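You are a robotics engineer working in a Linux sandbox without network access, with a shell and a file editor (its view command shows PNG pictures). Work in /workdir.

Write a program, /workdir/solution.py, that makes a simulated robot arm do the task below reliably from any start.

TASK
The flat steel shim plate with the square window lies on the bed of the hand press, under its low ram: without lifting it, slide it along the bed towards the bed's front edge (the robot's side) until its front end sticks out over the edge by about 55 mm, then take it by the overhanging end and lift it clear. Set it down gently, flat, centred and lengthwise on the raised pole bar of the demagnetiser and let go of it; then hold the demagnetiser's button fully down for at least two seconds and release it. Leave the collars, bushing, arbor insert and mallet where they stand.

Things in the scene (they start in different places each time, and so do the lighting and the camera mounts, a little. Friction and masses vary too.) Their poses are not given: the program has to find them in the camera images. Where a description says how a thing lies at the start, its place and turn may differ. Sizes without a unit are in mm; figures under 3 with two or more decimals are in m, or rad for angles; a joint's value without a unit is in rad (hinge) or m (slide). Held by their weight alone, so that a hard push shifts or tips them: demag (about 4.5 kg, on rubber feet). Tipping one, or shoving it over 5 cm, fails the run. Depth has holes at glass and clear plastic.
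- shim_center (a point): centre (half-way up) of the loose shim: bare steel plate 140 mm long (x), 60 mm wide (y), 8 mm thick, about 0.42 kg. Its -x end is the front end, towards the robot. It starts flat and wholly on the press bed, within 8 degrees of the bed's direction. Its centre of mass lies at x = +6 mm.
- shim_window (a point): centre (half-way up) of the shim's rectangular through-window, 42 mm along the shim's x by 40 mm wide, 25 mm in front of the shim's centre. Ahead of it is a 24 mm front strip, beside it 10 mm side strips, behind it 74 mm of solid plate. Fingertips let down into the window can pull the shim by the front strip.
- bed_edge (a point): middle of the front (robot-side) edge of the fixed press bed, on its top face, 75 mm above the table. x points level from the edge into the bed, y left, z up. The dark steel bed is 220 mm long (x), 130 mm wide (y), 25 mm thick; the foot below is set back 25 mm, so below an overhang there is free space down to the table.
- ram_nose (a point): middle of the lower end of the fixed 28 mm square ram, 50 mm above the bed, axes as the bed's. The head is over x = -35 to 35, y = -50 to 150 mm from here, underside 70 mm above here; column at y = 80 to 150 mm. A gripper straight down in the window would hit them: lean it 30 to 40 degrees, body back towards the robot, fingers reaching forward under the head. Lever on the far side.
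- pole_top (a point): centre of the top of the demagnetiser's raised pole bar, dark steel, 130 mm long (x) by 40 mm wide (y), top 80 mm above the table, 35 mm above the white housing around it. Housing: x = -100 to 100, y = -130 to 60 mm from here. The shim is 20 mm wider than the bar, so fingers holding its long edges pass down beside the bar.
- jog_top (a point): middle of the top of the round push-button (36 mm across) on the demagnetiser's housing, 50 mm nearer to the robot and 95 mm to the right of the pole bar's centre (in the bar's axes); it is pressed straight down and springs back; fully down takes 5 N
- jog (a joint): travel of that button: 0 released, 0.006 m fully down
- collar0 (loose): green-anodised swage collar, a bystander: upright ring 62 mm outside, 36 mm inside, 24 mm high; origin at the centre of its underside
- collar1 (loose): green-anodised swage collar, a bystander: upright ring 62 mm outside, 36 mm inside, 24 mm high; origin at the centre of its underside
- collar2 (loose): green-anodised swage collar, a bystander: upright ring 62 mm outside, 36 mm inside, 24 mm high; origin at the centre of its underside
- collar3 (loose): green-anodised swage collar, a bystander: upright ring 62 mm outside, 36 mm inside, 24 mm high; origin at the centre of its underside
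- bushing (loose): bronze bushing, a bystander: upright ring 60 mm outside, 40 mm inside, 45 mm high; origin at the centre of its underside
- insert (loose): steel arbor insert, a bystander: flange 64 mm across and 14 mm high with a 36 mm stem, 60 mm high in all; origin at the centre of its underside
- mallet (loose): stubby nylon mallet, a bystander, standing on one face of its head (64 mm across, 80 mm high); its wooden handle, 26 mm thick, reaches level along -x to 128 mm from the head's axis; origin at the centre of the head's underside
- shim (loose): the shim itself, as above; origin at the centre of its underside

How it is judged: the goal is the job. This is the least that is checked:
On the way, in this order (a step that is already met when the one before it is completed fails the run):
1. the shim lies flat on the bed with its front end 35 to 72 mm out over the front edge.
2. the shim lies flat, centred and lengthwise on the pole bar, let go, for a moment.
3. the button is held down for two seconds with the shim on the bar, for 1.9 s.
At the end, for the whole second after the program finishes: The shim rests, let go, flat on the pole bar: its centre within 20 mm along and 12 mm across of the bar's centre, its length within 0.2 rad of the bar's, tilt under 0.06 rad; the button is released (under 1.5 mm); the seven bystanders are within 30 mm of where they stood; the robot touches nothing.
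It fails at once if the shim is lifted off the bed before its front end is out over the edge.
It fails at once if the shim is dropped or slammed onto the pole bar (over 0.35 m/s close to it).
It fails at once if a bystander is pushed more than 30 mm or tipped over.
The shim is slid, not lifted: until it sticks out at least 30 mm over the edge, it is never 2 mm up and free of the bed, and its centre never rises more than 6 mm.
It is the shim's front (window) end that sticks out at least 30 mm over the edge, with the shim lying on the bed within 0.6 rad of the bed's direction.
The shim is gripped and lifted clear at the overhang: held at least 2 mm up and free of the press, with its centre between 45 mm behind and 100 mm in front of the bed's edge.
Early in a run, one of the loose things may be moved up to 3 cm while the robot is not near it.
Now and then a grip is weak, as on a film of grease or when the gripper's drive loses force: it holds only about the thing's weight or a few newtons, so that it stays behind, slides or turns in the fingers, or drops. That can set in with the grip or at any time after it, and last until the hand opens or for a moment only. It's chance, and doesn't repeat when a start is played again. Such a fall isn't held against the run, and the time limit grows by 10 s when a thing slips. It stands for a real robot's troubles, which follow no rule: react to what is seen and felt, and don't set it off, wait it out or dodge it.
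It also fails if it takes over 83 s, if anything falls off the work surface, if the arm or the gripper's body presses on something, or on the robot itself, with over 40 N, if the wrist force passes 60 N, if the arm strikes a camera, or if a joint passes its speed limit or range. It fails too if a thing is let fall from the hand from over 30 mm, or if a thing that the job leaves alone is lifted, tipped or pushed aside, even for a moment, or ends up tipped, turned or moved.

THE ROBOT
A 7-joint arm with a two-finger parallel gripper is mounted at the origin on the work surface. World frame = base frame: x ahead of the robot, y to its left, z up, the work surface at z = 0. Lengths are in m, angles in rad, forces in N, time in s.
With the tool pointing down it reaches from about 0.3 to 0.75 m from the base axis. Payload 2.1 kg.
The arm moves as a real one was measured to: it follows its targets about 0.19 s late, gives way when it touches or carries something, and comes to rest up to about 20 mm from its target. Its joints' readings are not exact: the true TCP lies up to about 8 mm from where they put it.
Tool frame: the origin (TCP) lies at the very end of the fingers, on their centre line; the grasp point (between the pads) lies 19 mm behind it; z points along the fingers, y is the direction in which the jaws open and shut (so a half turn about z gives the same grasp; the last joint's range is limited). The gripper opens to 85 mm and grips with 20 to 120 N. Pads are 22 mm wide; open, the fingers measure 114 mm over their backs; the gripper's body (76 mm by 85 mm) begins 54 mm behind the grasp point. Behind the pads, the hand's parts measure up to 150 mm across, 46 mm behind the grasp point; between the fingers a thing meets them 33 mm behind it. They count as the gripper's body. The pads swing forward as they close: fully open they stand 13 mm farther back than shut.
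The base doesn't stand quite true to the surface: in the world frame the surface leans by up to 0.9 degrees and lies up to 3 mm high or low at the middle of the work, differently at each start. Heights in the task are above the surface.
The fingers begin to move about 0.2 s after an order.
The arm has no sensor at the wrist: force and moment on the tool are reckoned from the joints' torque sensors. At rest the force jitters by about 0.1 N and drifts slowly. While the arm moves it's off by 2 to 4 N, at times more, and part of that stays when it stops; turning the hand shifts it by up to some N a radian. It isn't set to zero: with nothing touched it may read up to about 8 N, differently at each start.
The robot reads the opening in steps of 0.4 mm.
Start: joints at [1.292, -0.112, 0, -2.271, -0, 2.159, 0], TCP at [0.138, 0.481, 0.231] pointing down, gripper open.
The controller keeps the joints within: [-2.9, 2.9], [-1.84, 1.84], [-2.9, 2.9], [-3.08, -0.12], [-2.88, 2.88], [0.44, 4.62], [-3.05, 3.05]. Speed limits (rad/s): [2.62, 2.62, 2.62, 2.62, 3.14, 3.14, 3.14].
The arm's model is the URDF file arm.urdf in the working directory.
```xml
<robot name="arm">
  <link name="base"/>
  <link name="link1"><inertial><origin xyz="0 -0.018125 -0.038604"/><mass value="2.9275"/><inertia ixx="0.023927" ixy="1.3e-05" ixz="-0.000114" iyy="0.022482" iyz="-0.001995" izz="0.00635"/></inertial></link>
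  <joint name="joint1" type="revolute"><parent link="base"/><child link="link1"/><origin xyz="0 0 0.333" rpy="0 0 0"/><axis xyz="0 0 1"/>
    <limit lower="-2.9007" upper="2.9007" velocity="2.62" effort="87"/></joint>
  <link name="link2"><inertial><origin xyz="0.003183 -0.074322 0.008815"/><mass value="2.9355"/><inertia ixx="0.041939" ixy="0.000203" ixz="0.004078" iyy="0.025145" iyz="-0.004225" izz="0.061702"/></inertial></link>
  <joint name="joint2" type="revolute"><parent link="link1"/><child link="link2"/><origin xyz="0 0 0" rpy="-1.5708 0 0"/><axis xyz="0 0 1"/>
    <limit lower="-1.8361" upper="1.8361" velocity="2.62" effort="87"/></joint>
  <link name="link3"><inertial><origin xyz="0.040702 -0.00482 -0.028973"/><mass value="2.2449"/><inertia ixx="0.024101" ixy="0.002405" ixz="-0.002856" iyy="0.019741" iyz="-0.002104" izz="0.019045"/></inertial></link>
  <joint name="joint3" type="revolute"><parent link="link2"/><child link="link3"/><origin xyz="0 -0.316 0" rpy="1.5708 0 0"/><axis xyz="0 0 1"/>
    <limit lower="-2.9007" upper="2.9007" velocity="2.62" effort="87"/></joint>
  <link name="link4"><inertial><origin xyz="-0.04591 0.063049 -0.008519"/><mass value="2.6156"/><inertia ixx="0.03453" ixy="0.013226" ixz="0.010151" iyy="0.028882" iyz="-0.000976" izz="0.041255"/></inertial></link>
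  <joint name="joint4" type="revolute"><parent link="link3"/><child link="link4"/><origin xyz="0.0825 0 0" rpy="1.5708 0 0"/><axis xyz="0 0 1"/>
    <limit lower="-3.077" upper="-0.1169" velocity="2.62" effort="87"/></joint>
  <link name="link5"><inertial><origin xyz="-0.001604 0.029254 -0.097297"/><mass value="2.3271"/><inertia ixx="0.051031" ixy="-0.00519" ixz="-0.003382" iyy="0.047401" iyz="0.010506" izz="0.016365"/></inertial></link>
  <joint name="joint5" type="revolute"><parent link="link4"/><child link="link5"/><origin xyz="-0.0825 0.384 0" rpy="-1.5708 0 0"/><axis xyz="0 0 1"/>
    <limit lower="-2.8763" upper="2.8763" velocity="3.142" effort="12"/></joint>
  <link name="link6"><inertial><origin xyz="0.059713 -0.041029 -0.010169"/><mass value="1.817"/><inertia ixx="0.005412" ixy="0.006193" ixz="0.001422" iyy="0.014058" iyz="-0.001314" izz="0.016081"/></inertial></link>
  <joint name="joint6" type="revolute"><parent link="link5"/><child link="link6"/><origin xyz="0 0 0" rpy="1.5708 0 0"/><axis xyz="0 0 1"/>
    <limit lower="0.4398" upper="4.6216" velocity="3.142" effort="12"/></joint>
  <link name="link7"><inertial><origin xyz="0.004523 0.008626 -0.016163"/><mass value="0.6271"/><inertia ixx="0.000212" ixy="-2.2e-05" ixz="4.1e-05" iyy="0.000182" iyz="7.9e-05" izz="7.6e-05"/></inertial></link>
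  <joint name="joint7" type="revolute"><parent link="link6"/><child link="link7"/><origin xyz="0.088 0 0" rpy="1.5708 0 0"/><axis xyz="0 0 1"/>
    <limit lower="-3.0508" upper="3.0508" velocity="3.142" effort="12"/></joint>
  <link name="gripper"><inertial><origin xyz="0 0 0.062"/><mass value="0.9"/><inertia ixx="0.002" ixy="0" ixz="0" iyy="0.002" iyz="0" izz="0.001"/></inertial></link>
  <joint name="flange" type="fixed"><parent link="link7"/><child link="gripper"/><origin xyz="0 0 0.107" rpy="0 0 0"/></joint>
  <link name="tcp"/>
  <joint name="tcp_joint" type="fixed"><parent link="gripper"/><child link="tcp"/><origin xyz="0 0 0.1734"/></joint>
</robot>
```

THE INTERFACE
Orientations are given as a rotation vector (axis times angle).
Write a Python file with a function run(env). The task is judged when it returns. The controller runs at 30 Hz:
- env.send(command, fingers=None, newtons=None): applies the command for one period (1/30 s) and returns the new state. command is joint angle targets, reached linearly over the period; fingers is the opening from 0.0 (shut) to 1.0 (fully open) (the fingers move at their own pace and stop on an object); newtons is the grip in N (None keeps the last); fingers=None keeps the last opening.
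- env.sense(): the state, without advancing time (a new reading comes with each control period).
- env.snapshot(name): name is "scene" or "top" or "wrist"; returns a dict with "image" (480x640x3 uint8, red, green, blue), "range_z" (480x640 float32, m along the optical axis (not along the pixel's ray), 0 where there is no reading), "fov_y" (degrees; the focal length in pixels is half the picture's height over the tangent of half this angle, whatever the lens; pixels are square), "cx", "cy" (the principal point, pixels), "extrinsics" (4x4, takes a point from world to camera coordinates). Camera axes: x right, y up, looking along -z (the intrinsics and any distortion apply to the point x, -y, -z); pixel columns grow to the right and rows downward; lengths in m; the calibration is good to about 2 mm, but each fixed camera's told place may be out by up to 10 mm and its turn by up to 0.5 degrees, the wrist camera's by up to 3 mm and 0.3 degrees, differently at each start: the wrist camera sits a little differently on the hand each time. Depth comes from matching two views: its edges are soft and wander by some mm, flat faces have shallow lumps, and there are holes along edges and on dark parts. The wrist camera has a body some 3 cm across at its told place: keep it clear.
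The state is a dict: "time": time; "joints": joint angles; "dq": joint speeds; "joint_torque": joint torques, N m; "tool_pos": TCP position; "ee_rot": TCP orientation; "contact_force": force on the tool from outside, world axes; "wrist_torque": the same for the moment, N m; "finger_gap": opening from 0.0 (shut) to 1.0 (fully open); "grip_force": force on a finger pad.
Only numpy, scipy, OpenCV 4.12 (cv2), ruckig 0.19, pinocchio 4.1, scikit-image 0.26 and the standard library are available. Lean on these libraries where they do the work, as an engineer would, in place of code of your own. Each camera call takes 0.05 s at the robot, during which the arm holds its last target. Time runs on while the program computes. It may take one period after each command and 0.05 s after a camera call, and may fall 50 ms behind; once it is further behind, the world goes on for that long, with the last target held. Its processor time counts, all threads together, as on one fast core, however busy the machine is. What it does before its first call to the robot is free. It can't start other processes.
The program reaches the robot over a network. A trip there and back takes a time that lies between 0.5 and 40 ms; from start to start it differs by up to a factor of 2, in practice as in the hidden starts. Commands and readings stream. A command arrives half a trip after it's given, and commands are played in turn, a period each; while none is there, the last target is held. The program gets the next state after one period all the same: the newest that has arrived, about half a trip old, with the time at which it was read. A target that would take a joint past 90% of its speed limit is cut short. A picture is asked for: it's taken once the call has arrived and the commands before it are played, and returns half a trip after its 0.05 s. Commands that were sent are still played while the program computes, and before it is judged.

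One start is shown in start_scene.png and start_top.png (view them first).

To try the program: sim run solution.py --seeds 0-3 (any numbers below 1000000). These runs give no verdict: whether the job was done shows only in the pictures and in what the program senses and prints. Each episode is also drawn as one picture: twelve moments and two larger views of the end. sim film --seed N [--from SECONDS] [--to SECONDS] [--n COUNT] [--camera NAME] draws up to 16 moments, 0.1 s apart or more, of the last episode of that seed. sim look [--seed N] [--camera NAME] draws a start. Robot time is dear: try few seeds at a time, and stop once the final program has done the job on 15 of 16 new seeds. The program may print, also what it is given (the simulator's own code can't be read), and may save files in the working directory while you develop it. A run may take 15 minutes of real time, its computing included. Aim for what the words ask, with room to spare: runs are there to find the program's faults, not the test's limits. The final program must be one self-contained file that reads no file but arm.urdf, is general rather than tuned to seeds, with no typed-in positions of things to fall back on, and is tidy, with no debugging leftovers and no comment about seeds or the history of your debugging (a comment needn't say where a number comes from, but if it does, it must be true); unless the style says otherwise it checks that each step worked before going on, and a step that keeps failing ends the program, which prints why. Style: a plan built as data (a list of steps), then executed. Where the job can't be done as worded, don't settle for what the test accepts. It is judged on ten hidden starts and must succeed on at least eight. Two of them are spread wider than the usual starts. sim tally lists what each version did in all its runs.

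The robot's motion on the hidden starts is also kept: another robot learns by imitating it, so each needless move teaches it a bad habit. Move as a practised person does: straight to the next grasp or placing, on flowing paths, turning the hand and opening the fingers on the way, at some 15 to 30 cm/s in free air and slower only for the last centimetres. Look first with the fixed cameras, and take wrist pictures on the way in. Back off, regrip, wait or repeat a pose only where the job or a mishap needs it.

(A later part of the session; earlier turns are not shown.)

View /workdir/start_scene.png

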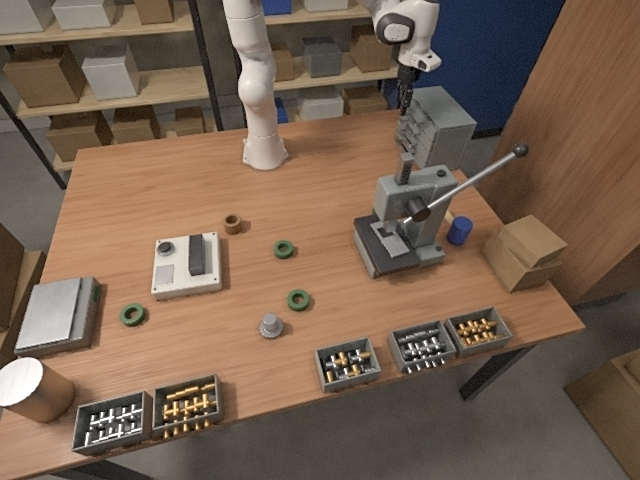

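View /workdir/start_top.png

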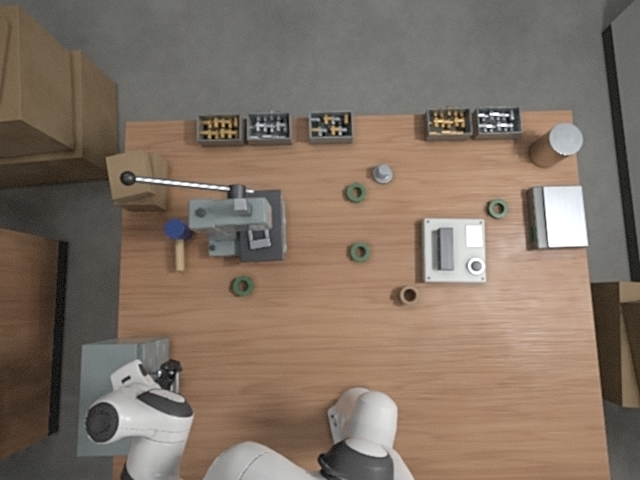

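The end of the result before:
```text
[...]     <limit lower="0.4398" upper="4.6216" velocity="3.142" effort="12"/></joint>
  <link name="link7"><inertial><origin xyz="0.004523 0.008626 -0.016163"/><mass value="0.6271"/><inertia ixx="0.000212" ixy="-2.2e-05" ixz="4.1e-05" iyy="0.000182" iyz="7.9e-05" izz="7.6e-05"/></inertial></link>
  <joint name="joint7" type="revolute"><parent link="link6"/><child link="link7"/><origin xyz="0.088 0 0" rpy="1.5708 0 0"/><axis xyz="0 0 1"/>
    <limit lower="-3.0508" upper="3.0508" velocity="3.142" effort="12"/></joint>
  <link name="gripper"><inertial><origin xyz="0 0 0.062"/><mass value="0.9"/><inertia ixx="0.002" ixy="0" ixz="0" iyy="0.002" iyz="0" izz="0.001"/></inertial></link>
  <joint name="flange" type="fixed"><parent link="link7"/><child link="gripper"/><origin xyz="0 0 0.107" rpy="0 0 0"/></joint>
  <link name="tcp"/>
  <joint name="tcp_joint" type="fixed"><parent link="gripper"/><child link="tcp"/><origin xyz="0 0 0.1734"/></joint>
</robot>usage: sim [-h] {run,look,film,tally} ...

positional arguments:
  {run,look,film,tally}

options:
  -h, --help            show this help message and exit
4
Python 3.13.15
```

```bash
cd /workdir; sim run --help; sim look --help; sim film --help; sim tally --help; ls pics; for s in 0 1 2 3; do sim look --seed $s --camera top; done; sim look --seed 0 --camera wrist; ls pics
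```

```text
usage: sim run [-h] [--seeds SEEDS] [--film] program

positional arguments:
  program

options:
  -h, --help     show this help message and exit
  --seeds SEEDS
  --film
usage: sim look [-h] [--seed SEED] [--camera CAMERA]

options:
  -h, --help       show this help message and exit
  --seed SEED
  --camera CAMERA
usage: sim film [-h] [--seed SEED] [--from START] [--to STOP] [--n N]
                [--camera CAMERA]

options:
  -h, --help       show this help message and exit
  --seed SEED
  --from START
  --to STOP
  --n N
  --camera CAMERA
usage: sim tally [-h] [program]

positional arguments:
  program

options:
  -h, --help  show this help message and exit
picture: /workdir/pics/look_1.png
picture: /workdir/pics/look_2.png
picture: /workdir/pics/look_3.png
picture: /workdir/pics/look_4.png
picture: /workdir/pics/look_5.png
look_1.png
look_2.png
look_3.png
look_4.png
look_5.png
```

```bash
cd /workdir; python -c "
import cv2,numpy as np
im=[cv2.imread(f'pics/look_{i}.png') for i in range(1,6)]
print([i.shape for i in im])
cv2.imwrite('m.png',np.vstack([np.hstack(im[:2]),np.hstack(im[2:4])]))
"
```

View /workdir/m.png

View /workdir/pics/look_5.png

```text
[(480, 640, 3), (480, 640, 3), (480, 640, 3), (480, 640, 3), (480, 640, 3)]
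```

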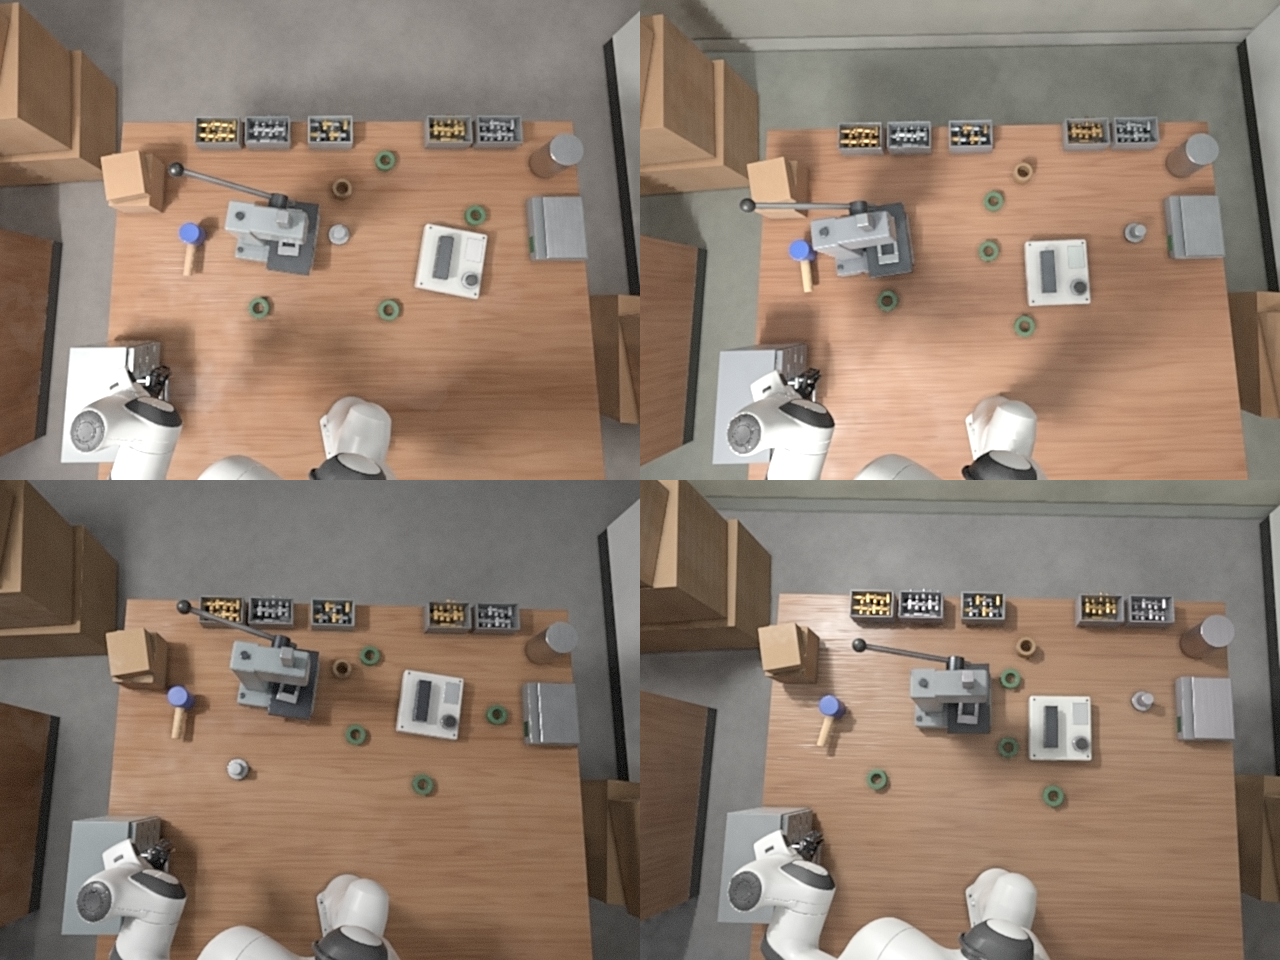

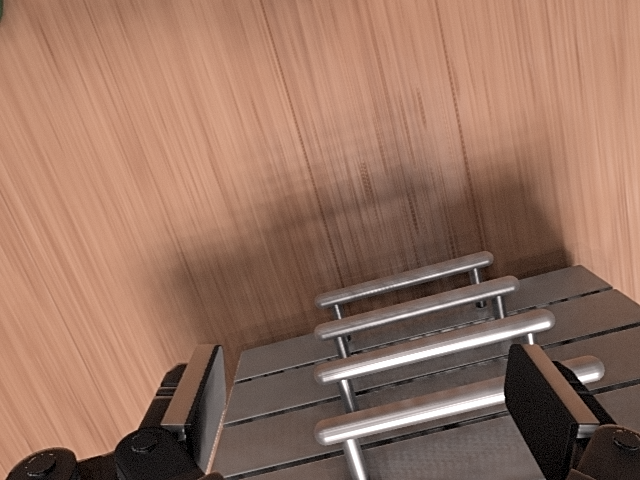

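```bash
cd /workdir; mkdir -p data; cat > grab.py <<'E'
import numpy as np, pickle, time, os
def run(env):
    s=env.sense()
    d={n:env.snapshot(n) for n in ("top","scene","wrist")}
    d['state']=s
    k=len([f for f in os.listdir('data') if f.startswith('g')])
    pickle.dump(d,open(f'data/g{int(time.time()*1000)%10**8}_{os.getpid()}.pkl','wb'))
    np.set_printoptions(precision=4,suppress=True)
    print(s)
    for n in ("top","scene","wrist"):
        print(n,{k:v for k,v in d[n].items() if k not in('image','range_z')})
E
sim run grab.py --seeds 0-5; ls data
```

```text
seed 0: ran (1.56 s)
  peaks (forces smoothed over 0.04 s; joint_speed as a share of its limit): {'wrist_N': 0.04, 'joint_speed': 0.0}
  printed:
    {'time': 0.0, 'joints': array([ 1.292 , -0.107 ,  0.    , -2.2703,  0.    ,  2.1594,  0.    ]), 'dq': array([-0.001 , -0.0009, -0.0011, -0.0001,  0.0003,  0.0021,  0.    ]), 'joint_torque': array([  0.8764, -30.3715,   0.7108,  24.1928,   1.0472,   1.8912,
            -0.3122]), 'tool_pos': array([0.1375, 0.4805, 0.2292]), 'ee_rot': array([ 2.5066,  1.8898, -0.005 ]), 'contact_force': array([ 2.5787,  3.7603, -6.2222]), 'wrist_torque': array([ 0.4872, -0.7145, -0.2324]), 'grip_force': 0.0, 'finger_gap': 1.001592505854801}
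    top {'fov_y': 58.30930768857288, 'cx': 327.825168105132, 'cy': 237.18959968089897, 'extrinsics': array([[-0.0102, -0.9999, -0.0072,  0.0749],
           [ 0.9893, -0.0111,  0.1454, -0.5583],
           [-0.1454, -0.0056,  0.9894, -1.2975],
           [ 0.    ,  0.    ,  0.    ,  1.    ]])}
    scene {'fov_y': 68.23434260124806, 'cx': 316.7861208967572, 'cy': 240.794111806161, 'extrinsics': array([[ 0.2956,  0.9552,  0.014 , -0.24  ],
           [-0.7459,  0.2216,  0.6282,  0.3167],
           [ 0.5969, -0.1961,  0.778 , -1.4582],
           [ 0.    ,  0.    ,  0.    ,  1.    ]])}
    wrist {'fov_y': 51.88529118397937, 'cx': 322.18266487081553, 'cy': 239.5265172389493, 'extrinsics': array([[-0.9611,  0.2761, -0.0013,  0.0115],
           [-0.2607, -0.9092, -0.3247,  0.5147],
           [-0.0908, -0.3118,  0.9458, -0.2169],
           [ 0.    ,  0.    ,  0.    ,  1.    ]])}
seed 1: ran (1.52 s)
  peaks (forces smoothed over 0.04 s; joint_speed as a share of its limit): {'wrist_N': 0.06, 'joint_speed': 0.0}
  printed:
    {'time': 0.0, 'joints': array([ 1.292 , -0.107 ,  0.    , -2.2703,  0.    ,  2.1594, -0.    ]), 'dq': array([-0.0009, -0.0002,  0.001 ,  0.0008,  0.0006,  0.0007,  0.0006]), 'joint_torque': array([  0.6047, -28.0703,   0.4729,  25.3007,   0.6083,   3.3426,
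            -0.2948]), 'tool_pos': array([0.1375, 0.4805, 0.2292]), 'ee_rot': array([ 2.5066,  1.8898, -0.005 ]), 'contact_force': array([ 0.2296, -4.4375, -1.6275]), 'wrist_torque': array([-0.2284,  0.0532, -0.2077]), 'grip_force': 0.0, 'finger_gap': 1.001592505854801}
    top {'fov_y': 58.30930768857288, 'cx': 327.825168105132, 'cy': 237.18959968089897, 'extrinsics': array([[-0.0199, -0.9998, -0.0058,  0.1012],
           [ 0.9897, -0.0205,  0.1414, -0.5489],
           [-0.1415, -0.003 ,  0.9899, -1.3179],
           [ 0.    ,  0.    ,  0.    ,  1.    ]])}
    scene {'fov_y': 68.23434260124806, 'cx': 316.7861208967572, 'cy': 240.794111806161, 'extrinsics': array([[ 0.3306,  0.9438,  0.004 , -0.2671],
           [-0.7151,  0.2477,  0.6537,  0.3071],
           [ 0.6159, -0.2189,  0.7568, -1.437 ],
           [ 0.    ,  0.    ,  0.    ,  1.    ]])}
    wrist {'fov_y': 51.88529118397937, 'cx': 322.18266487081553, 'cy': 239.5265172389493, 'extrinsics': array([[-0.9611,  0.2761, -0.0013,  0.0115],
           [-0.2607, -0.9092, -0.3247,  0.5147],
           [-0.0908, -0.3117,  0.9458, -0.2169],
           [ 0.    ,  0.    ,  0.    ,  1.    ]])}
seed 2: ran (1.53 s)
  peaks (forces smoothed over 0.04 s; joint_speed as a share of its limit): {'wrist_N': 0.04, 'joint_speed': 0.0}
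  printed:
    {'time': 0.0, 'joints': array([ 1.292 , -0.107 ,  0.    , -2.2703, -0.    ,  2.1594,  0.    ]), 'dq': array([ 0.0006,  0.0004,  0.0007, -0.0006,  0.0008,  0.0002, -0.    ]), 'joint_torque': array([  0.1037, -30.3339,   0.0384,  25.8137,   0.264 ,   2.9922,
            -0.164 ]), 'tool_pos': array([0.1375, 0.4805, 0.2292]), 'ee_rot': array([ 2.5066,  1.8898, -0.005 ]), 'contact_force': array([-0.2035, -0.9899, -5.5666]), 'wrist_torque': array([ 0.1932,  0.4001, -0.0807]), 'grip_force': 0.0, 'finger_gap': 1.001592505854801}
    top {'fov_y': 58.30930768857288, 'cx': 327.825168105132, 'cy': 237.18959968089897, 'extrinsics': array([[ 0.0138, -0.9998,  0.0131,  0.0624],
           [ 0.9879,  0.0156,  0.1543, -0.5643],
           [-0.1544,  0.0108,  0.9879, -1.3191],
           [ 0.    ,  0.    ,  0.    ,  1.    ]])}
    scene {'fov_y': 68.23434260124806, 'cx': 316.7861208967572, 'cy': 240.794111806161, 'extrinsics': array([[ 0.2864,  0.9581,  0.0003, -0.2276],
           [-0.7456,  0.2227,  0.6281,  0.3389],
           [ 0.6017, -0.1801,  0.7782, -1.4544],
           [ 0.    ,  0.    ,  0.    ,  1.    ]])}
    wrist {'fov_y': 51.88529118397937, 'cx': 322.18266487081553, 'cy': 239.5265172389493, 'extrinsics': array([[-0.9611,  0.2761, -0.0013,  0.0115],
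           [-0.2607, -0.9092, -0.3247,  0.5147],
           [-0.0908, -0.3118,  0.9458, -0.2169],
           [ 0.    ,  0.    ,  0.    ,  1.    ]])}
seed 3: ran (1.53 s)
  peaks (forces smoothed over 0.04 s; joint_speed as a share of its limit): {'wrist_N': 0.05, 'joint_speed': 0.0}
  printed:
    {'time': 0.0, 'joints': array([ 1.292 , -0.107 , -0.    , -2.2703,  0.    ,  2.1594,  0.    ]), 'dq': array([ 0.0001,  0.0007, -0.0004, -0.0007, -0.0004,  0.0001, -0.    ]), 'joint_torque': array([  1.3177, -26.9312,   1.2321,  22.1465,   0.808 ,   2.1265,
            -0.1462]), 'tool_pos': array([0.1375, 0.4805, 0.2292]), 'ee_rot': array([ 2.5066,  1.8898, -0.005 ]), 'contact_force': array([2.0341, 0.5595, 1.2987]), 'wrist_torque': array([ 0.0794, -0.1597, -0.0709]), 'grip_force': 0.0, 'finger_gap': 1.001592505854801}
    top {'fov_y': 58.30930768857288, 'cx': 327.825168105132, 'cy': 237.18959968089897, 'extrinsics': array([[ 0.0235, -0.9997, -0.0076,  0.0797],
           [ 0.9902,  0.0222,  0.1377, -0.5376],
           [-0.1375, -0.0108,  0.9904, -1.3234],
           [ 0.    ,  0.    ,  0.    ,  1.    ]])}
    scene {'fov_y': 68.23434260124806, 'cx': 316.7861208967572, 'cy': 240.794111806161, 'extrinsics': array([[ 0.2953,  0.9554,  0.0027, -0.2291],
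           [-0.7524,  0.2308,  0.6169,  0.3467],
           [ 0.5888, -0.1842,  0.787 , -1.4498],
           [ 0.    ,  0.    ,  0.    ,  1.    ]])}
    wrist {'fov_y': 51.88529118397937, 'cx': 322.18266487081553, 'cy': 239.5265172389493, 'extrinsics': array([[-0.9611,  0.2761, -0.0013,  0.0115],
           [-0.2607, -0.9092, -0.3247,  0.5147],
           [-0.0908, -0.3118,  0.9458, -0.2169],
           [ 0.    ,  0.    ,  0.    ,  1.    ]])}
seed 4: ran (1.53 s)
  peaks (forces smoothed over 0.04 s; joint_speed as a share of its limit): {'wrist_N': 0.07, 'joint_speed': 0.0}
  printed:
    {'time': 0.0, 'joints': array([ 1.292 , -0.107 ,  0.    , -2.2703,  0.    ,  2.1594, -0.    ]), 'dq': array([-0.0003, -0.0004, -0.0004,  0.0003,  0.0005, -0.0001, -0.0001]), 'joint_torque': array([ -2.4966, -28.1508,  -2.5682,  24.8604,  -0.4275,   3.2242,
            -0.4205]), 'tool_pos': array([0.1375, 0.4805, 0.2292]), 'ee_rot': array([ 2.5066,  1.8898, -0.005 ]), 'contact_force': array([-5.7062, -0.9936, -1.4292]), 'wrist_torque': array([-0.0579,  0.8823, -0.318 ]), 'grip_force': 0.0, 'finger_gap': 1.001592505854801}
    top {'fov_y': 58.30930768857288, 'cx': 327.825168105132, 'cy': 237.18959968089897, 'extrinsics': array([[ 0.0091, -0.9999, -0.0102,  0.0857],
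           [ 0.9892,  0.0076,  0.1467, -0.5559],
           [-0.1466, -0.0114,  0.9891, -1.3189],
           [ 0.    ,  0.    ,  0.    ,  1.    ]])}
    scene {'fov_y': 68.23434260124806, 'cx': 316.7861208967572, 'cy': 240.794111806161, 'extrinsics': array([[ 0.2943,  0.9556, -0.0128, -0.2481],
           [-0.7197,  0.2304,  0.6549,  0.2832],
           [ 0.6288, -0.1835,  0.7556, -1.4701],
           [ 0.    ,  0.    ,  0.    ,  1.    ]])}
    wrist {'fov_y': 51.88529118397937, 'cx': 322.18266487081553, 'cy': 239.5265172389493, 'extrinsics': array([[-0.9611,  0.2761, -0.0013,  0.0115],
           [-0.2607, -0.9092, -0.3247,  0.5147],
           [-0.0908, -0.3117,  0.9458, -0.2169],
           [ 0.    ,  0.    ,  0.    ,  1.    ]])}
seed 5: ran (1.55 s)
  peaks (forces smoothed over 0.04 s; joint_speed as a share of its limit): {'wrist_N': 0.04, 'joint_speed': 0.0}
  printed:
    {'time': 0.0, 'joints': array([ 1.292 , -0.107 ,  0.    , -2.2703,  0.    ,  2.1594, -0.    ]), 'dq': array([-0.0005, -0.0008,  0.0003,  0.0002,  0.0005, -0.0011, -0.0008]), 'joint_torque': array([ -0.2006, -29.0519,  -0.3743,  25.6433,   1.7202,   4.0676,
             0.7766]), 'tool_pos': array([0.1375, 0.4805, 0.2292]), 'ee_rot': array([ 2.5066,  1.8898, -0.005 ]), 'contact_force': array([ 0.363 , -4.2418, -1.0093]), 'wrist_torque': array([-1.217 , -0.3054,  0.8648]), 'grip_force': 0.0, 'finger_gap': 1.001592505854801}
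    top {'fov_y': 58.30930768857288, 'cx': 327.825168105132, 'cy': 237.18959968089897, 'extrinsics': array([[-0.0188, -0.9998,  0.002 ,  0.0817],
           [ 0.9896, -0.0183,  0.1425, -0.5442],
           [-0.1424,  0.0046,  0.9898, -1.3063],
           [ 0.    ,  0.    ,  0.    ,  1.    ]])}
    scene {'fov_y': 68.23434260124806, 'cx': 316.7861208967572, 'cy': 240.794111806161, 'extrinsics': array([[ 0.2939,  0.9556,  0.0227, -0.2351],
           [-0.7447,  0.2141,  0.6321,  0.3327],
           [ 0.5992, -0.2027,  0.7745, -1.4504],
           [ 0.    ,  0.    ,  0.    ,  1.    ]])}
    wrist {'fov_y': 51.88529118397937, 'cx': 322.18266487081553, 'cy': 239.5265172389493, 'extrinsics': array([[-0.9611,  0.2761, -0.0013,  0.0115],
           [-0.2607, -0.9092, -0.3247,  0.5147],
           [-0.0908, -0.3118,  0.9458, -0.2169],
           [ 0.    ,  0.    ,  0.    ,  1.    ]])}
6 run
g19326813_1237.pkl
g19326829_1238.pkl
g19326842_1233.pkl
g19326897_1234.pkl
g19330410_1793.pkl
g19330472_1790.pkl
```

```bash
cd /workdir; cat > viz.py <<'E'
import numpy as np, pickle, glob, cv2
def cloud(s):
    z=s['range_z'];h,w=z.shape
    f=h/2/np.tan(np.radians(s['fov_y'])/2)
    u,v=np.meshgrid(np.arange(w),np.arange(h))
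    P=np.stack([(u-s['cx'])/f*z,-(v-s['cy'])/f*z,-z],-1)
    T=np.linalg.inv(s['extrinsics'])
    return P@T[:3,:3].T+T[:3,3], z>0
def hm(s,lo=-.02,hi=.16):
    P,m=cloud(s)
    c=cv2.applyColorMap(np.clip((P[...,2]-lo)/(hi-lo)*255,0,255).astype('u1'),cv2.COLORMAP_TURBO);c[~m]=0
    return c
if __name__=='__main__':
    fs=sorted(glob.glob('data/g*.pkl'))
    d=pickle.load(open(fs[0],'rb'))
    a=np.hstack([d['top']['image'][...,::-1],hm(d['top'])])
    crop=lambda i,x,y:cv2.resize(i[y:y+160,x:x+400],None,fx=3,fy=3,interpolation=cv2.INTER_NEAREST)
    cv2.imwrite('m.png',np.vstack([crop(d['top']['image'][...,::-1],140,160),crop(hm(d['top']),140,160)]))
    cv2.imwrite('m2.png',np.vstack([crop(d['scene']['image'][...,::-1],100,160),crop(hm(d['scene']),100,160)]))
    cv2.imwrite('m3.png',np.hstack([hm(d['top'],-.03,.03),hm(d['scene'],-.03,.03)]))
    cv2.imwrite('m4.png',np.hstack([d['wrist']['image'][...,::-1],hm(d['wrist'],-.02,.3)]))
    from scipy.spatial.transform import Rotation as R
    s=d['state'];T=np.eye(4);T[:3,:3]=R.from_rotvec(s['ee_rot']).as_matrix();T[:3,3]=s['tool_pos']
    np.set_printoptions(precision=4,suppress=True)
    print(T);print(np.linalg.inv(T)@np.linalg.inv(d['wrist']['extrinsics']))
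    for n in ('top','scene'):print(np.linalg.inv(d[n]['extrinsics'])[:3,3])
E
python viz.py
```

View /workdir/m.png

View /workdir/m2.png

View /workdir/m3.png

View /workdir/m4.png

```text
[[ 0.2752  0.9614 -0.0011  0.1375]
 [ 0.9614 -0.2752 -0.0038  0.4805]
 [-0.004  -0.     -1.      0.2292]
 [ 0.      0.      0.      1.    ]]
[[ 0.0009 -0.9445 -0.3285 -0.084 ]
 [-1.     -0.0005 -0.0015  0.0114]
 [ 0.0013  0.3285 -0.9445 -0.1427]
 [ 0.      0.      0.      1.    ]]
[0.3484 0.0774 1.3854]
[ 1.1822 -0.1282  0.9278]
```

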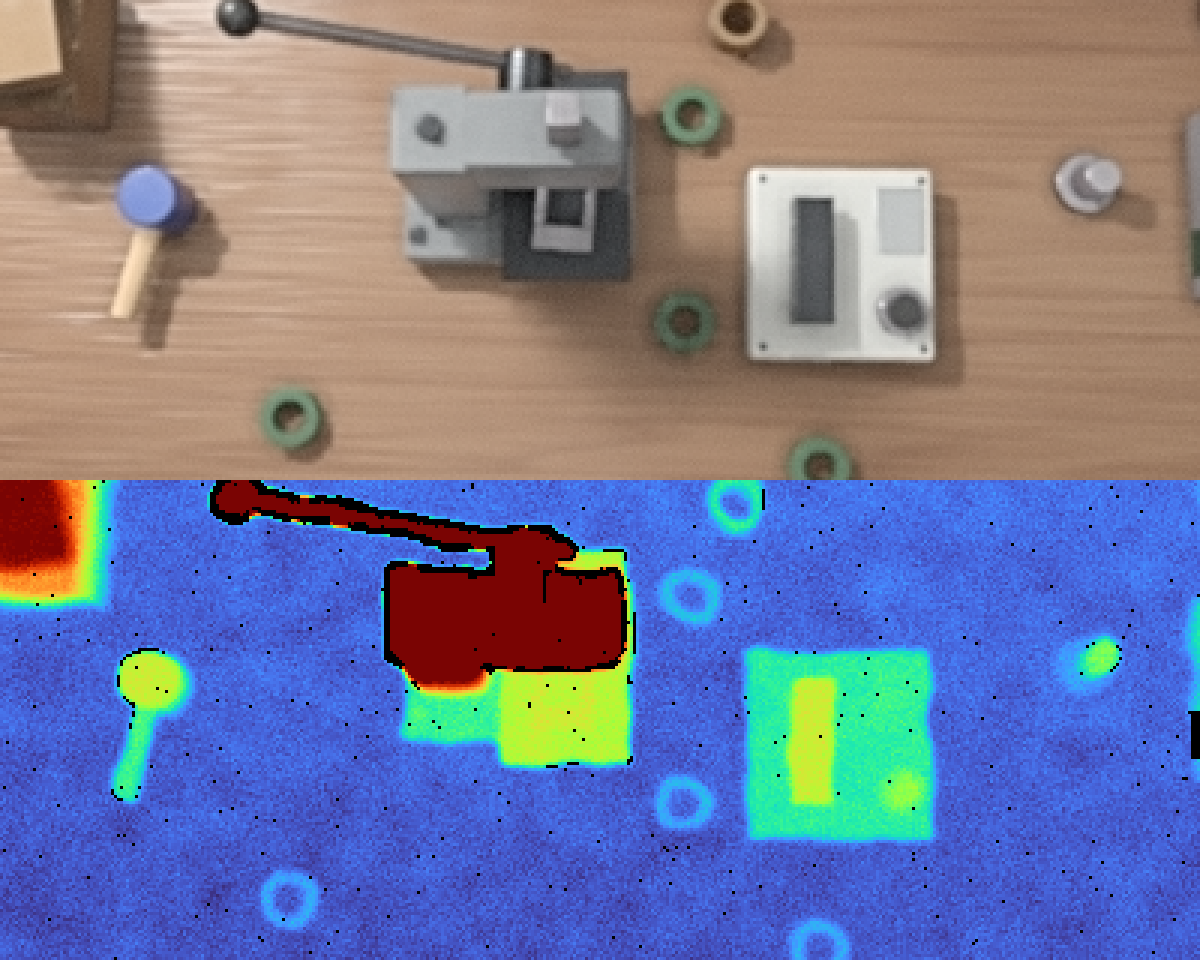

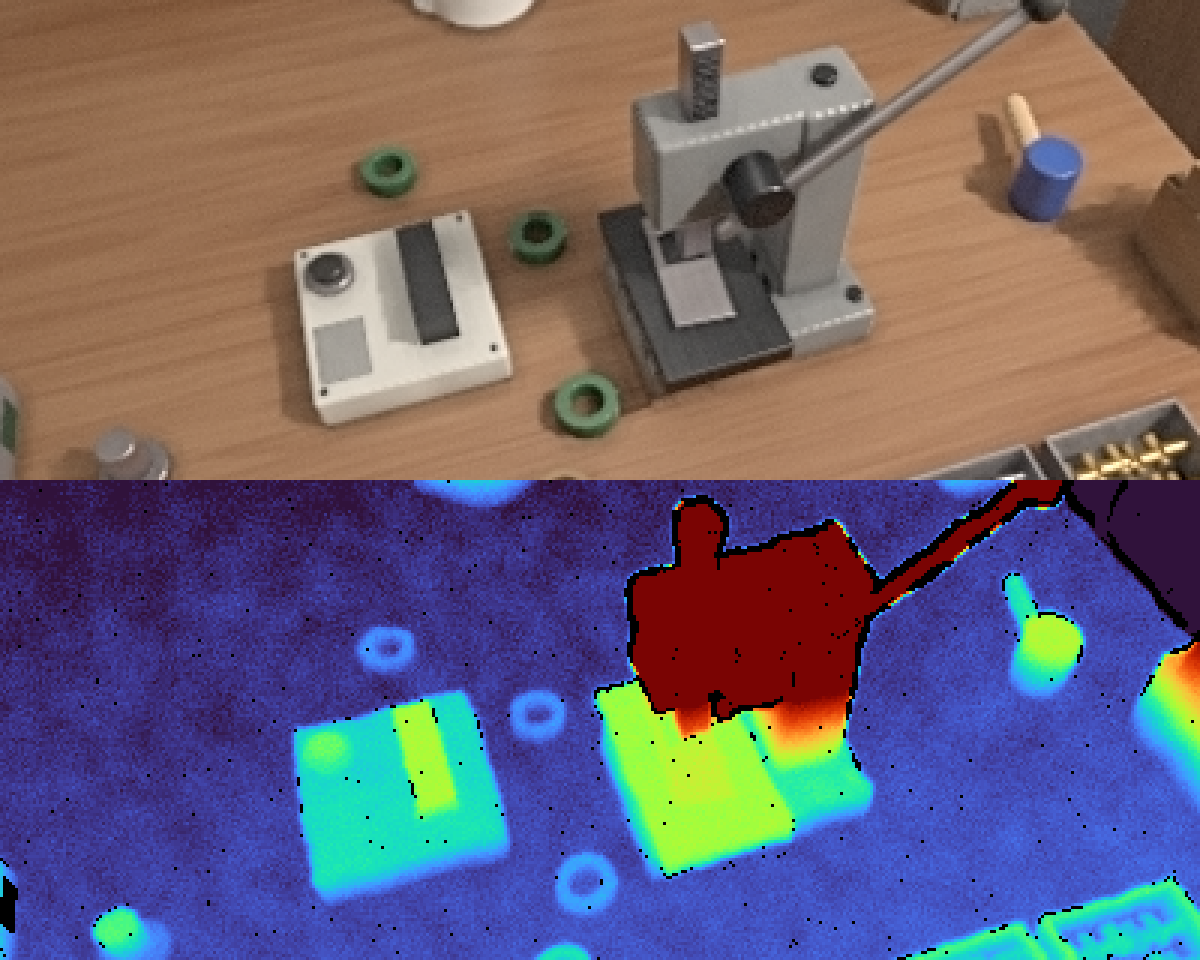

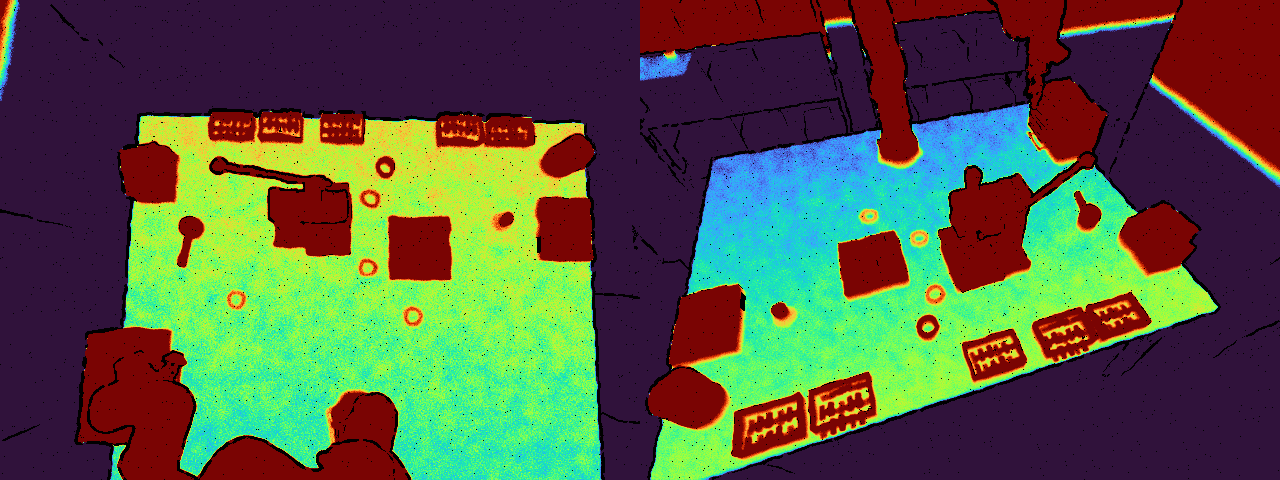

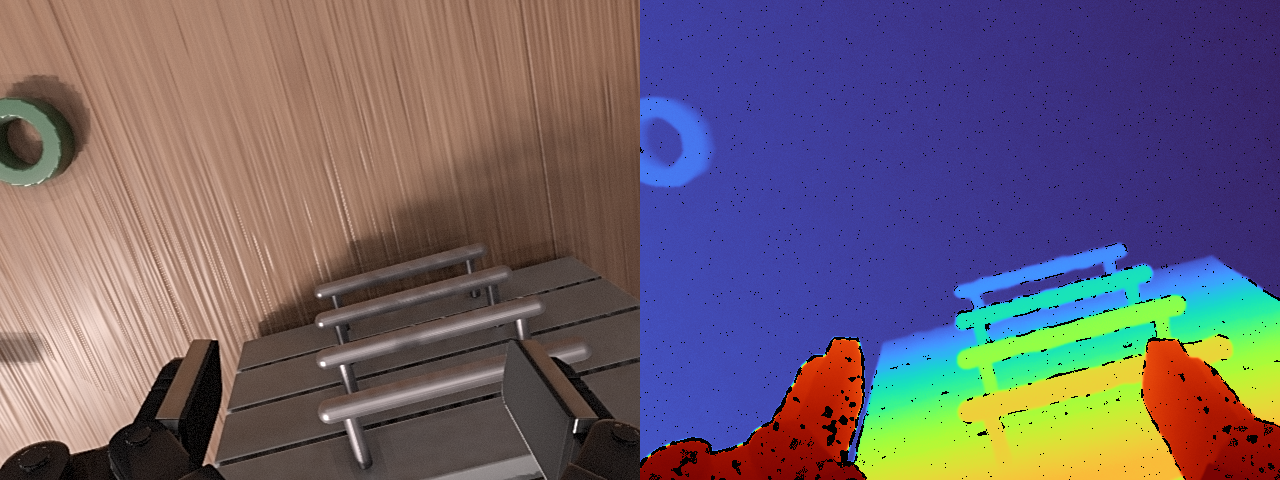

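```bash
cd /workdir; cat > t1.py <<'E'
from viz import *
fs=sorted(glob.glob('data/g*.pkl'))
out=[]
for f in fs:
    d=pickle.load(open(f,'rb'))
    row=[]
    for n in ('top','scene'):
        P,m=cloud(d[n]); 
        sel=m&(abs(P[...,2])<.025)&(P[...,0]>.15)&(P[...,0]<.8)&(abs(P[...,1])<.5)
        Q=P[sel];k=np.ones(len(Q),bool)
        for i in range(4):
            c=np.linalg.lstsq(np.c_[Q[k,:2],np.ones(k.sum())],Q[k,2],rcond=None)[0]
            r=Q[:,2]-np.c_[Q[:,:2],np.ones(len(Q))]@c;k=abs(r)<2.5*r[k].std()
        print(n,c.round(4),r[k].std().round(4))
        h=P[...,2]-P[...,0]*c[0]-P[...,1]*c[1]-c[2]
        H=np.full((250,350),-1.)
        i=((.95-P[...,0])/.004).astype(int);j=((.7-P[...,1])/.004).astype(int)
        ok=m&(i>=0)&(i<250)&(j>=0)&(j<350)
        np.maximum.at(H,(i[ok],j[ok]),h[ok])
        c=cv2.applyColorMap(np.clip(H/.45*255,0,255).astype('u1'),cv2.COLORMAP_TURBO);c[H<-.5]=0
        row.append(c)
        if n=='top':
            s=m&(P[...,0]>.4)&(P[...,0]<.75)&(P[...,1]>0)&(P[...,1]<.5)&(h>.15)
            print(np.histogram(h[s],np.arange(.15,.5,.02))[0])
            s=m&(P[...,0]>-.1)&(P[...,0]<.2)&(P[...,1]>.45)&(P[...,1]<.7)&(h>.05)
            print(np.histogram(h[s],np.arange(.05,.3,.02))[0])
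    out.append(np.hstack(row))
cv2.imwrite('m.png',np.hstack([np.vstack(out[:3]),np.vstack(out[3:6])]))
E
python t1.py
cat > t2.py <<'E'
import pinocchio as pin, numpy as np
from scipy.spatial.transform import Rotation as R
m=pin.buildModelFromUrdf('arm.urdf');d=m.createData();fid=m.getFrameId('tcp')
def rot(yaw,lean): return (R.from_euler('z',yaw)*R.from_euler('y',-lean)*R.from_euler('x',np.pi)).as_matrix()
def ik(p,Rm,q):
    for i in range(200):
        pin.framesForwardKinematics(m,d,q);M=d.oMf[fid]
        e=np.r_[p-M.translation,pin.log3(Rm@M.rotation.T)]
        J=pin.computeFrameJacobian(m,d,q,fid,pin.LOCAL_WORLD_ALIGNED)
        Ji=J.T@np.linalg.inv(J@J.T+1e-4*np.eye(6))
        q=q+.5*Ji@e+(np.eye(7)-Ji@J)@np.array([0,0,-q[2]*.1,0,0,0,0])
    return q
np.set_printoptions(precision=2,suppress=True)
for x in (.35,.42,.5,.6):
  for y in (.1,.35,-.25):
    for yaw in (-.3,.3):
        print(x,y,yaw,ik(np.array([x,y,.08]),rot(yaw,np.radians(33)),np.array([0,0,0,-2.3,0,2.3,0.])))
E
python t2.py
```

View /workdir/m.png

```text
top [ 0.0135 -0.0007 -0.0068] 0.0031
[  34   46   50   76  123  199  339 1714  176   86   92  168   49   88
    0    0    0]
[ 41  38  53  58  75  65  68 533 692  66  32  35]
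scene [ 0.0165  0.002  -0.0162] 0.0021
top [0.0065 0.0115 0.003 ] 0.0031
[  41   46   75   94  140  218  342 1687  140   52   48  128    2    5
    0    0    0]
[ 35  30  34  43  55  57  52 542 631  42  24  43]
scene [ 0.0017  0.0194 -0.0053] 0.002
top [-0.0018  0.0101  0.0055] 0.0031
[  31   50   51   69  101  205  360 1794  183   90  110  190   52   98
    0    0    0]
[ 32  32  39  50  73  67  64 505 434  41  42  59]
scene [-0.0067  0.0145  0.0163] 0.002
top [-0.0144  0.007   0.0048] 0.0031
[  39   54   64  107  136  241  360 1763  174   63   49  115    0    0
    0    0    0]
[ 47  57  60  63  80  73  73 586 519  42  35  43]
scene [-0.0109  0.004   0.0016] 0.0019
top [-0.0008  0.0136 -0.0053] 0.0031
[  33   66   54  109  162  226  362 1754  156   95  107  184   50  111
    0    0    0]
[ 38  43  45  51  63  63  71 616 558  55  42  51]
scene [-0.0049  0.0098  0.0038] 0.002
top [-0.0115 -0.0019  0.003 ] 0.0031
[  42   47   62   91  140  239  354 1708  168  102  101  159   24    1
    0    0    0]
[ 53  49  51  60  77  67  65 632 543  44  33  48]
scene [-0.0137 -0.0017  0.0175] 0.002
0.35 0.1 -0.3 [-0.77 -0.62  1.2  -3.09 -0.88  3.37  1.68]
0.35 0.1 0.3 [ 0.24 -0.06 -0.   -3.22 -0.05  3.74 -0.  ]
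0.35 0.35 -0.3 [-0.78 -0.57  1.84 -2.58 -0.06  2.84  1.49]
0.35 0.35 0.3 [-0.94 -1.23  1.57 -2.52 -1.35  3.99  2.34]
0.35 -0.25 -0.3 [ 0.93 -0.62 -1.52 -2.93  0.85  3.65 -1.36]
0.35 -0.25 0.3 [-0.76 -0.04 -0.   -2.72  1.3   2.63 -2.24]
0.42 0.1 -0.3 [-1.19 -0.59  1.46 -2.87 -1.    3.42  1.73]
0.42 0.1 0.3 [ 0.15  0.05 -0.   -3.02 -0.17  3.65  0.02]
0.42 0.35 -0.3 [ 0.83  0.23  0.   -2.36 -1.11  2.56  2.09]
0.42 0.35 0.3 [-2.23 -2.7   0.11 -2.14 -0.35  5.17  3.39]
0.42 -0.25 -0.3 [-0.79  0.16 -0.   -2.8  -0.67  3.57  0.21]
0.42 -0.25 0.3 [ 1.05 -0.44 -1.74 -2.67  0.61  3.02 -1.67]
0.5 0.1 -0.3 [ 0.17  0.11  0.   -2.54 -1.69  2.89  2.1 ]
0.5 0.1 0.3 [ 0.09  0.17  0.   -2.78 -0.3   3.54  0.1 ]
0.5 0.35 -0.3 [ 0.71  0.35  0.   -2.19 -1.09  2.59  1.96]
0.5 0.35 0.3 [ 0.52  0.33 -0.   -2.25 -1.59  3.02  1.77]
0.5 -0.25 -0.3 [-0.64  0.27  0.   -2.6  -0.6   3.47  0.29]
0.5 -0.25 0.3 [-0.53  0.22 -0.   -2.38  1.3   2.71 -2.01]
0.6 0.1 -0.3 [ 0.13  0.31 -0.   -2.27 -1.45  2.91  1.82]
0.6 0.1 0.3 [-0.05  0.35  0.06 -2.44 -0.59  3.38  0.33]
0.6 0.35 -0.3 [ 0.61  0.52  0.   -1.93 -0.99  2.6   1.75]
0.6 0.35 0.3 [ 0.45  0.5  -0.01 -2.04 -1.17  3.06  1.29]
0.6 -0.25 -0.3 [-0.6   0.41  0.14 -2.33 -0.25  3.32  0.07]
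0.6 -0.25 0.3 [-0.44  0.41  0.   -2.12  1.17  2.73 -1.79]
```

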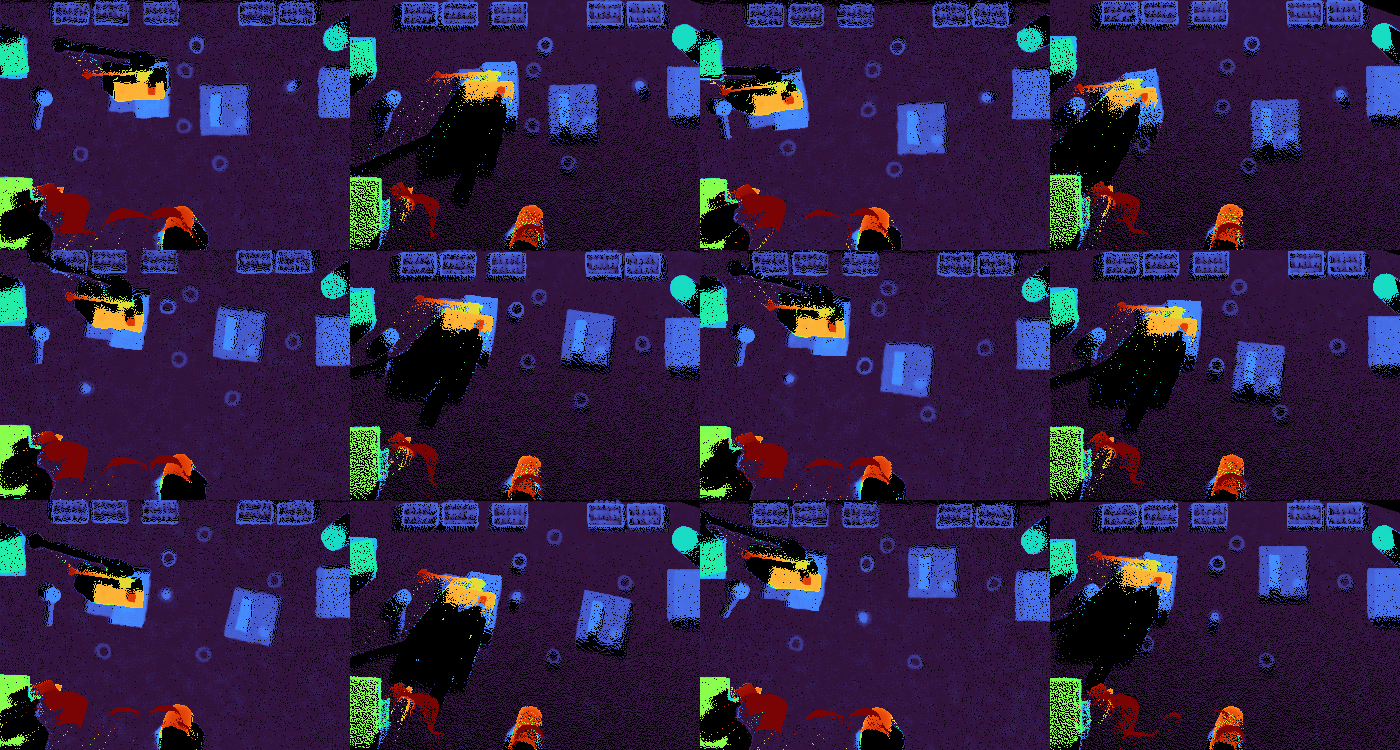

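```bash
cd /workdir; cat > base.py <<'E'
import numpy as np, cv2, pinocchio as pin, pickle, os, time
from scipy.spatial.transform import Rotation as R
cv2.setNumThreads(1)
def cloud(s):
    z=s['range_z'];h,w=z.shape
    f=h/2/np.tan(np.radians(s['fov_y'])/2)
    u,v=np.meshgrid(np.arange(w),np.arange(h))
    P=np.stack([(u-s['cx'])/f*z,-(v-s['cy'])/f*z,-z],-1)
    T=np.linalg.inv(s['extrinsics'])
    return (P@T[:3,:3].T+T[:3,3])[z>0]
def plane(P):
    Q=P[(abs(P[:,2])<.03)&(P[:,0]>.15)&(P[:,0]<.8)&(abs(P[:,1])<.5)][::7];A=np.c_[Q[:,:2],np.ones(len(Q))];k=np.ones(len(Q),bool)
    for i in range(4):
        c=np.linalg.lstsq(A[k],Q[k,2],rcond=None)[0];r=Q[:,2]-A@c;k=abs(r)<2.5*r[k].std()
    return c
CELL=.005;ORG=np.array([.1,-.7]);SH=(170,280)
def match(P,parts):
    ij=np.floor((P[:,:2]-ORG)/CELL).astype(int);ok=((ij>=0)&(ij<SH)).all(1);ij=ij[ok];h=P[ok,2]
    ims=[]
    for (*_,z) in parts:
        im=np.zeros(SH,'f4');s=abs(h-z)<.011;im[ij[s,0],ij[s,1]]=1;ims.append(im)
    n=45;g=np.stack(np.meshgrid(*[np.arange(-n,n+1)*CELL]*2,indexing='ij'),-1);best=(-9,)
    for yaw in np.radians(np.arange(-40,41,2.)):
        c,s=np.cos(yaw),np.sin(yaw);x=g[...,0]*c+g[...,1]*s;y=-g[...,0]*s+g[...,1]*c;S=0
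        for im,(x0,x1,y0,y1,z) in zip(ims,parts):
            d=np.maximum(np.maximum(x0-x,x-x1),np.maximum(y0-y,y-y1))
            k=np.clip(-d/CELL*2,-1,1)*(d<.02);S=S+cv2.filter2D(im,-1,(k/k[k>0].sum()).astype('f4'),borderType=cv2.BORDER_CONSTANT)
        i=np.unravel_index(S.argmax(),SH)
        if S[i]>best[0]:best=(S[i]/1,*(ORG+(np.array(i)+.5)*CELL),yaw)
    return np.array(best)
PRESS=[(0,.22,-.065,.065,.078),(.075,.145,-.05,.15,.305)]
DEMAG=[(-.1,.1,-.13,.06,.045),(-.065,.065,-.02,.02,.08)]
def coarse(s):
    P=cloud(s);c=plane(P);P[:,2]-=P[:,:2]@c[:2]+c[2]
    return P,c,match(P,PRESS),match(P,DEMAG)
m=pin.buildModelFromUrdf('arm.urdf');d=m.createData();fid=m.getFrameId('tcp')
def rot(yaw,lean): return (R.from_euler('z',yaw)*R.from_euler('y',-lean)*R.from_euler('x',np.pi)).as_matrix()
def fk(q):
    pin.framesForwardKinematics(m,d,q);return d.oMf[fid].homogeneous.copy()
def jac(q): return pin.computeFrameJacobian(m,d,q,fid,pin.LOCAL_WORLD_ALIGNED).copy()
def ik(p,Rm,q,n=3):
    for i in range(n):
        M=fk(q);e=np.r_[p-M[:3,3],pin.log3(Rm@M[:3,:3].T)];J=jac(q)
        q=q+J.T@np.linalg.solve(J@J.T+1e-5*np.eye(6),e)
    return q
E
cat > t3.py <<'E'
from base import *
import glob
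np.set_printoptions(precision=3,suppress=True)
out=[]
for f in sorted(glob.glob('data/g*.pkl')):
    D=pickle.load(open(f,'rb'));t=time.time()
    P,c,a,b=coarse(D['top']);print(a,b,time.time()-t)
    cs,sn=np.cos(a[3]),np.sin(a[3]);L=(P[:,:2]-a[1:3])@np.array([[cs,-sn],[sn,cs]])
    near=(abs(L[:,0]-.1)<.16)&(abs(L[:,1])<.2)
    for nm,s in (('head',abs(P[:,2]-.305)<.012),('bed',(abs(P[:,2]-.078)<.01)&(L[:,1]<.06)&(L[:,1]>-.075)),('ram',(P[:,2]>.37)&(abs(L[:,1])<.03))):
        s=s&near;print('  ',nm,np.percentile(L[s],[1,99],axis=0).T.ravel(),np.median(P[s,2]).round(3))
E
python t3.py
cat > exp1.py <<'E'
from base import *
def run(env):
    log=[];pics=[]
    st=env.sense();top=env.snapshot('top');pics.append(('top',top,st))
    P,c,a,b=coarse(top)
    q=np.array([1.292,-.112,0,-2.271,0,2.159,0])
    def send(qq,f=None):
        s=env.send(qq,f,60);log.append((qq.copy(),s));return s
    def snap(n='wrist'):pics.append((n,env.snapshot(n),env.sense()))
    p0=fk(q)[:3,3];cur=np.r_[p0,1.292,0]
    def go(g,T,f=None,hold=20,sn=()):
        nonlocal q,cur
        n=int(T*30);g=np.array(g)
        for i in range(1,n+1):
            u=i/n;u=u**3*(10-15*u+6*u*u);x=cur+(g-cur)*u
            q=ik(x[:3],rot(x[3],x[4]),q);send(q,f)
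            if i in sn:snap()
        cur=g
        for i in range(hold):send(q)
    def at(o,x,y,z,lean):
        cs,sn=np.cos(o[3]),np.sin(o[3]);p=o[1:3]+[cs*x-sn*y,sn*x+cs*y]
        return [*p,z+p@c[:2]+c[2],o[3],np.radians(lean)]
    go(at(a,-.03,0,.19,15),2.5,0.,sn=(50,60));snap()
    go(at(a,.0,0,.14,33),1.2);snap()
    go(at(a,.04,0,.115,33),1.2);snap()
    go(at(a,.04,.01,.115,33),1.);go(at(a,.04,-.01,.115,33),1.);go(at(a,.04,0,.115,33),1.)
    go(at(a,.04,0,.125,33),1.);go(at(a,.04,0,.115,33),1.)
    go(at(a,-.03,0,.115,12),2.);snap()
    go(at(a,-.02,0,.13,12),1.,1.);snap()
    go(at(b,-.12,0,.16,12),2.5,sn=(55,));snap()
    go(at(b,-.035,0,.125,12),1.2);snap()
    go(at(b,.03,-.04,.12,0),1.2,0.);snap()
    go(at(b,-.075,-.045,.075,0),1.5);snap()
    f0=env.sense()['contact_force'][2]
    for i in range(150):
        cur[2]-=.0005;q=ik(cur[:3],rot(cur[3],cur[4]),q);s=send(q)
        if s['contact_force'][2]-f0>14:break
    for i in range(20):send(q)
    snap()
    go(cur+[0,0,.07,0,0],1.5)
    pickle.dump((log,pics,a,b,c),open(f'data/e1_{os.getpid()}.pkl','wb'))
E
sim run exp1.py --seeds 1; ls data
```

```text
[1.319 0.473 0.093 0.   ] [ 1.791  0.508 -0.162  0.   ] 0.6937210559844971
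   head [ 0.076  0.182 -0.045  0.145] 0.305
   bed [ 0.009  0.223 -0.064  0.059] 0.077
   ram [ 0.1    0.126 -0.01   0.012] 0.384
[ 1.319  0.552  0.193 -0.14 ] [ 1.655  0.617 -0.222 -0.14 ] 0.505948543548584
   head [ 0.072  0.182 -0.045  0.146] 0.304
   bed [ 0.006  0.217 -0.058  0.058] 0.076
   ram [ 0.096  0.123 -0.016  0.012] 0.383
[ 1.364  0.448  0.193 -0.175] [ 1.647  0.493 -0.277 -0.244] 0.4898715019226074
   head [ 0.073  0.18  -0.044  0.145] 0.304
   bed [ 0.004  0.215 -0.058  0.058] 0.075
   ram [ 0.098  0.127 -0.013  0.011] 0.383
[1.374 0.432 0.333 0.07 ] [ 1.725  0.438 -0.152  0.   ] 0.4727499485015869
   head [ 0.07   0.18  -0.047  0.145] 0.304
   bed [ 0.005  0.217 -0.063  0.058] 0.075
   ram [ 0.103  0.129 -0.014  0.013] 0.383
[ 1.319  0.527  0.178 -0.07 ] [ 1.735  0.478 -0.092 -0.105] 0.4625275135040283
   head [ 0.073  0.183 -0.045  0.143] 0.304
   bed [ 0.002  0.211 -0.06   0.059] 0.076
   ram [ 0.095  0.125 -0.012  0.013] 0.383
[ 1.376  0.513  0.283 -0.14 ] [ 1.762  0.657 -0.197  0.   ] 0.6334547996520996
   head [ 0.075  0.188 -0.046  0.149] 0.304
   bed [ 0.004  0.215 -0.061  0.058] 0.075
   ram [ 0.1    0.127 -0.008  0.018] 0.382
seed 1: stopped at 0.00 s: the program stopped with an error, or used up its computing time (0.0 s)
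  peaks (forces smoothed over 0.04 s; joint_speed as a share of its limit): {'wrist_N': 0.0, 'joint_speed': 0.0}
  printed:
    Traceback (most recent call last):
      File "/workdir/exp1.py", line 1, in <module>
        from base import *
    ModuleNotFoundError: No module named 'base'
1 run
g19326813_1237.pkl
g19326829_1238.pkl
g19326842_1233.pkl
g19326897_1234.pkl
g19330410_1793.pkl
g19330472_1790.pkl
```

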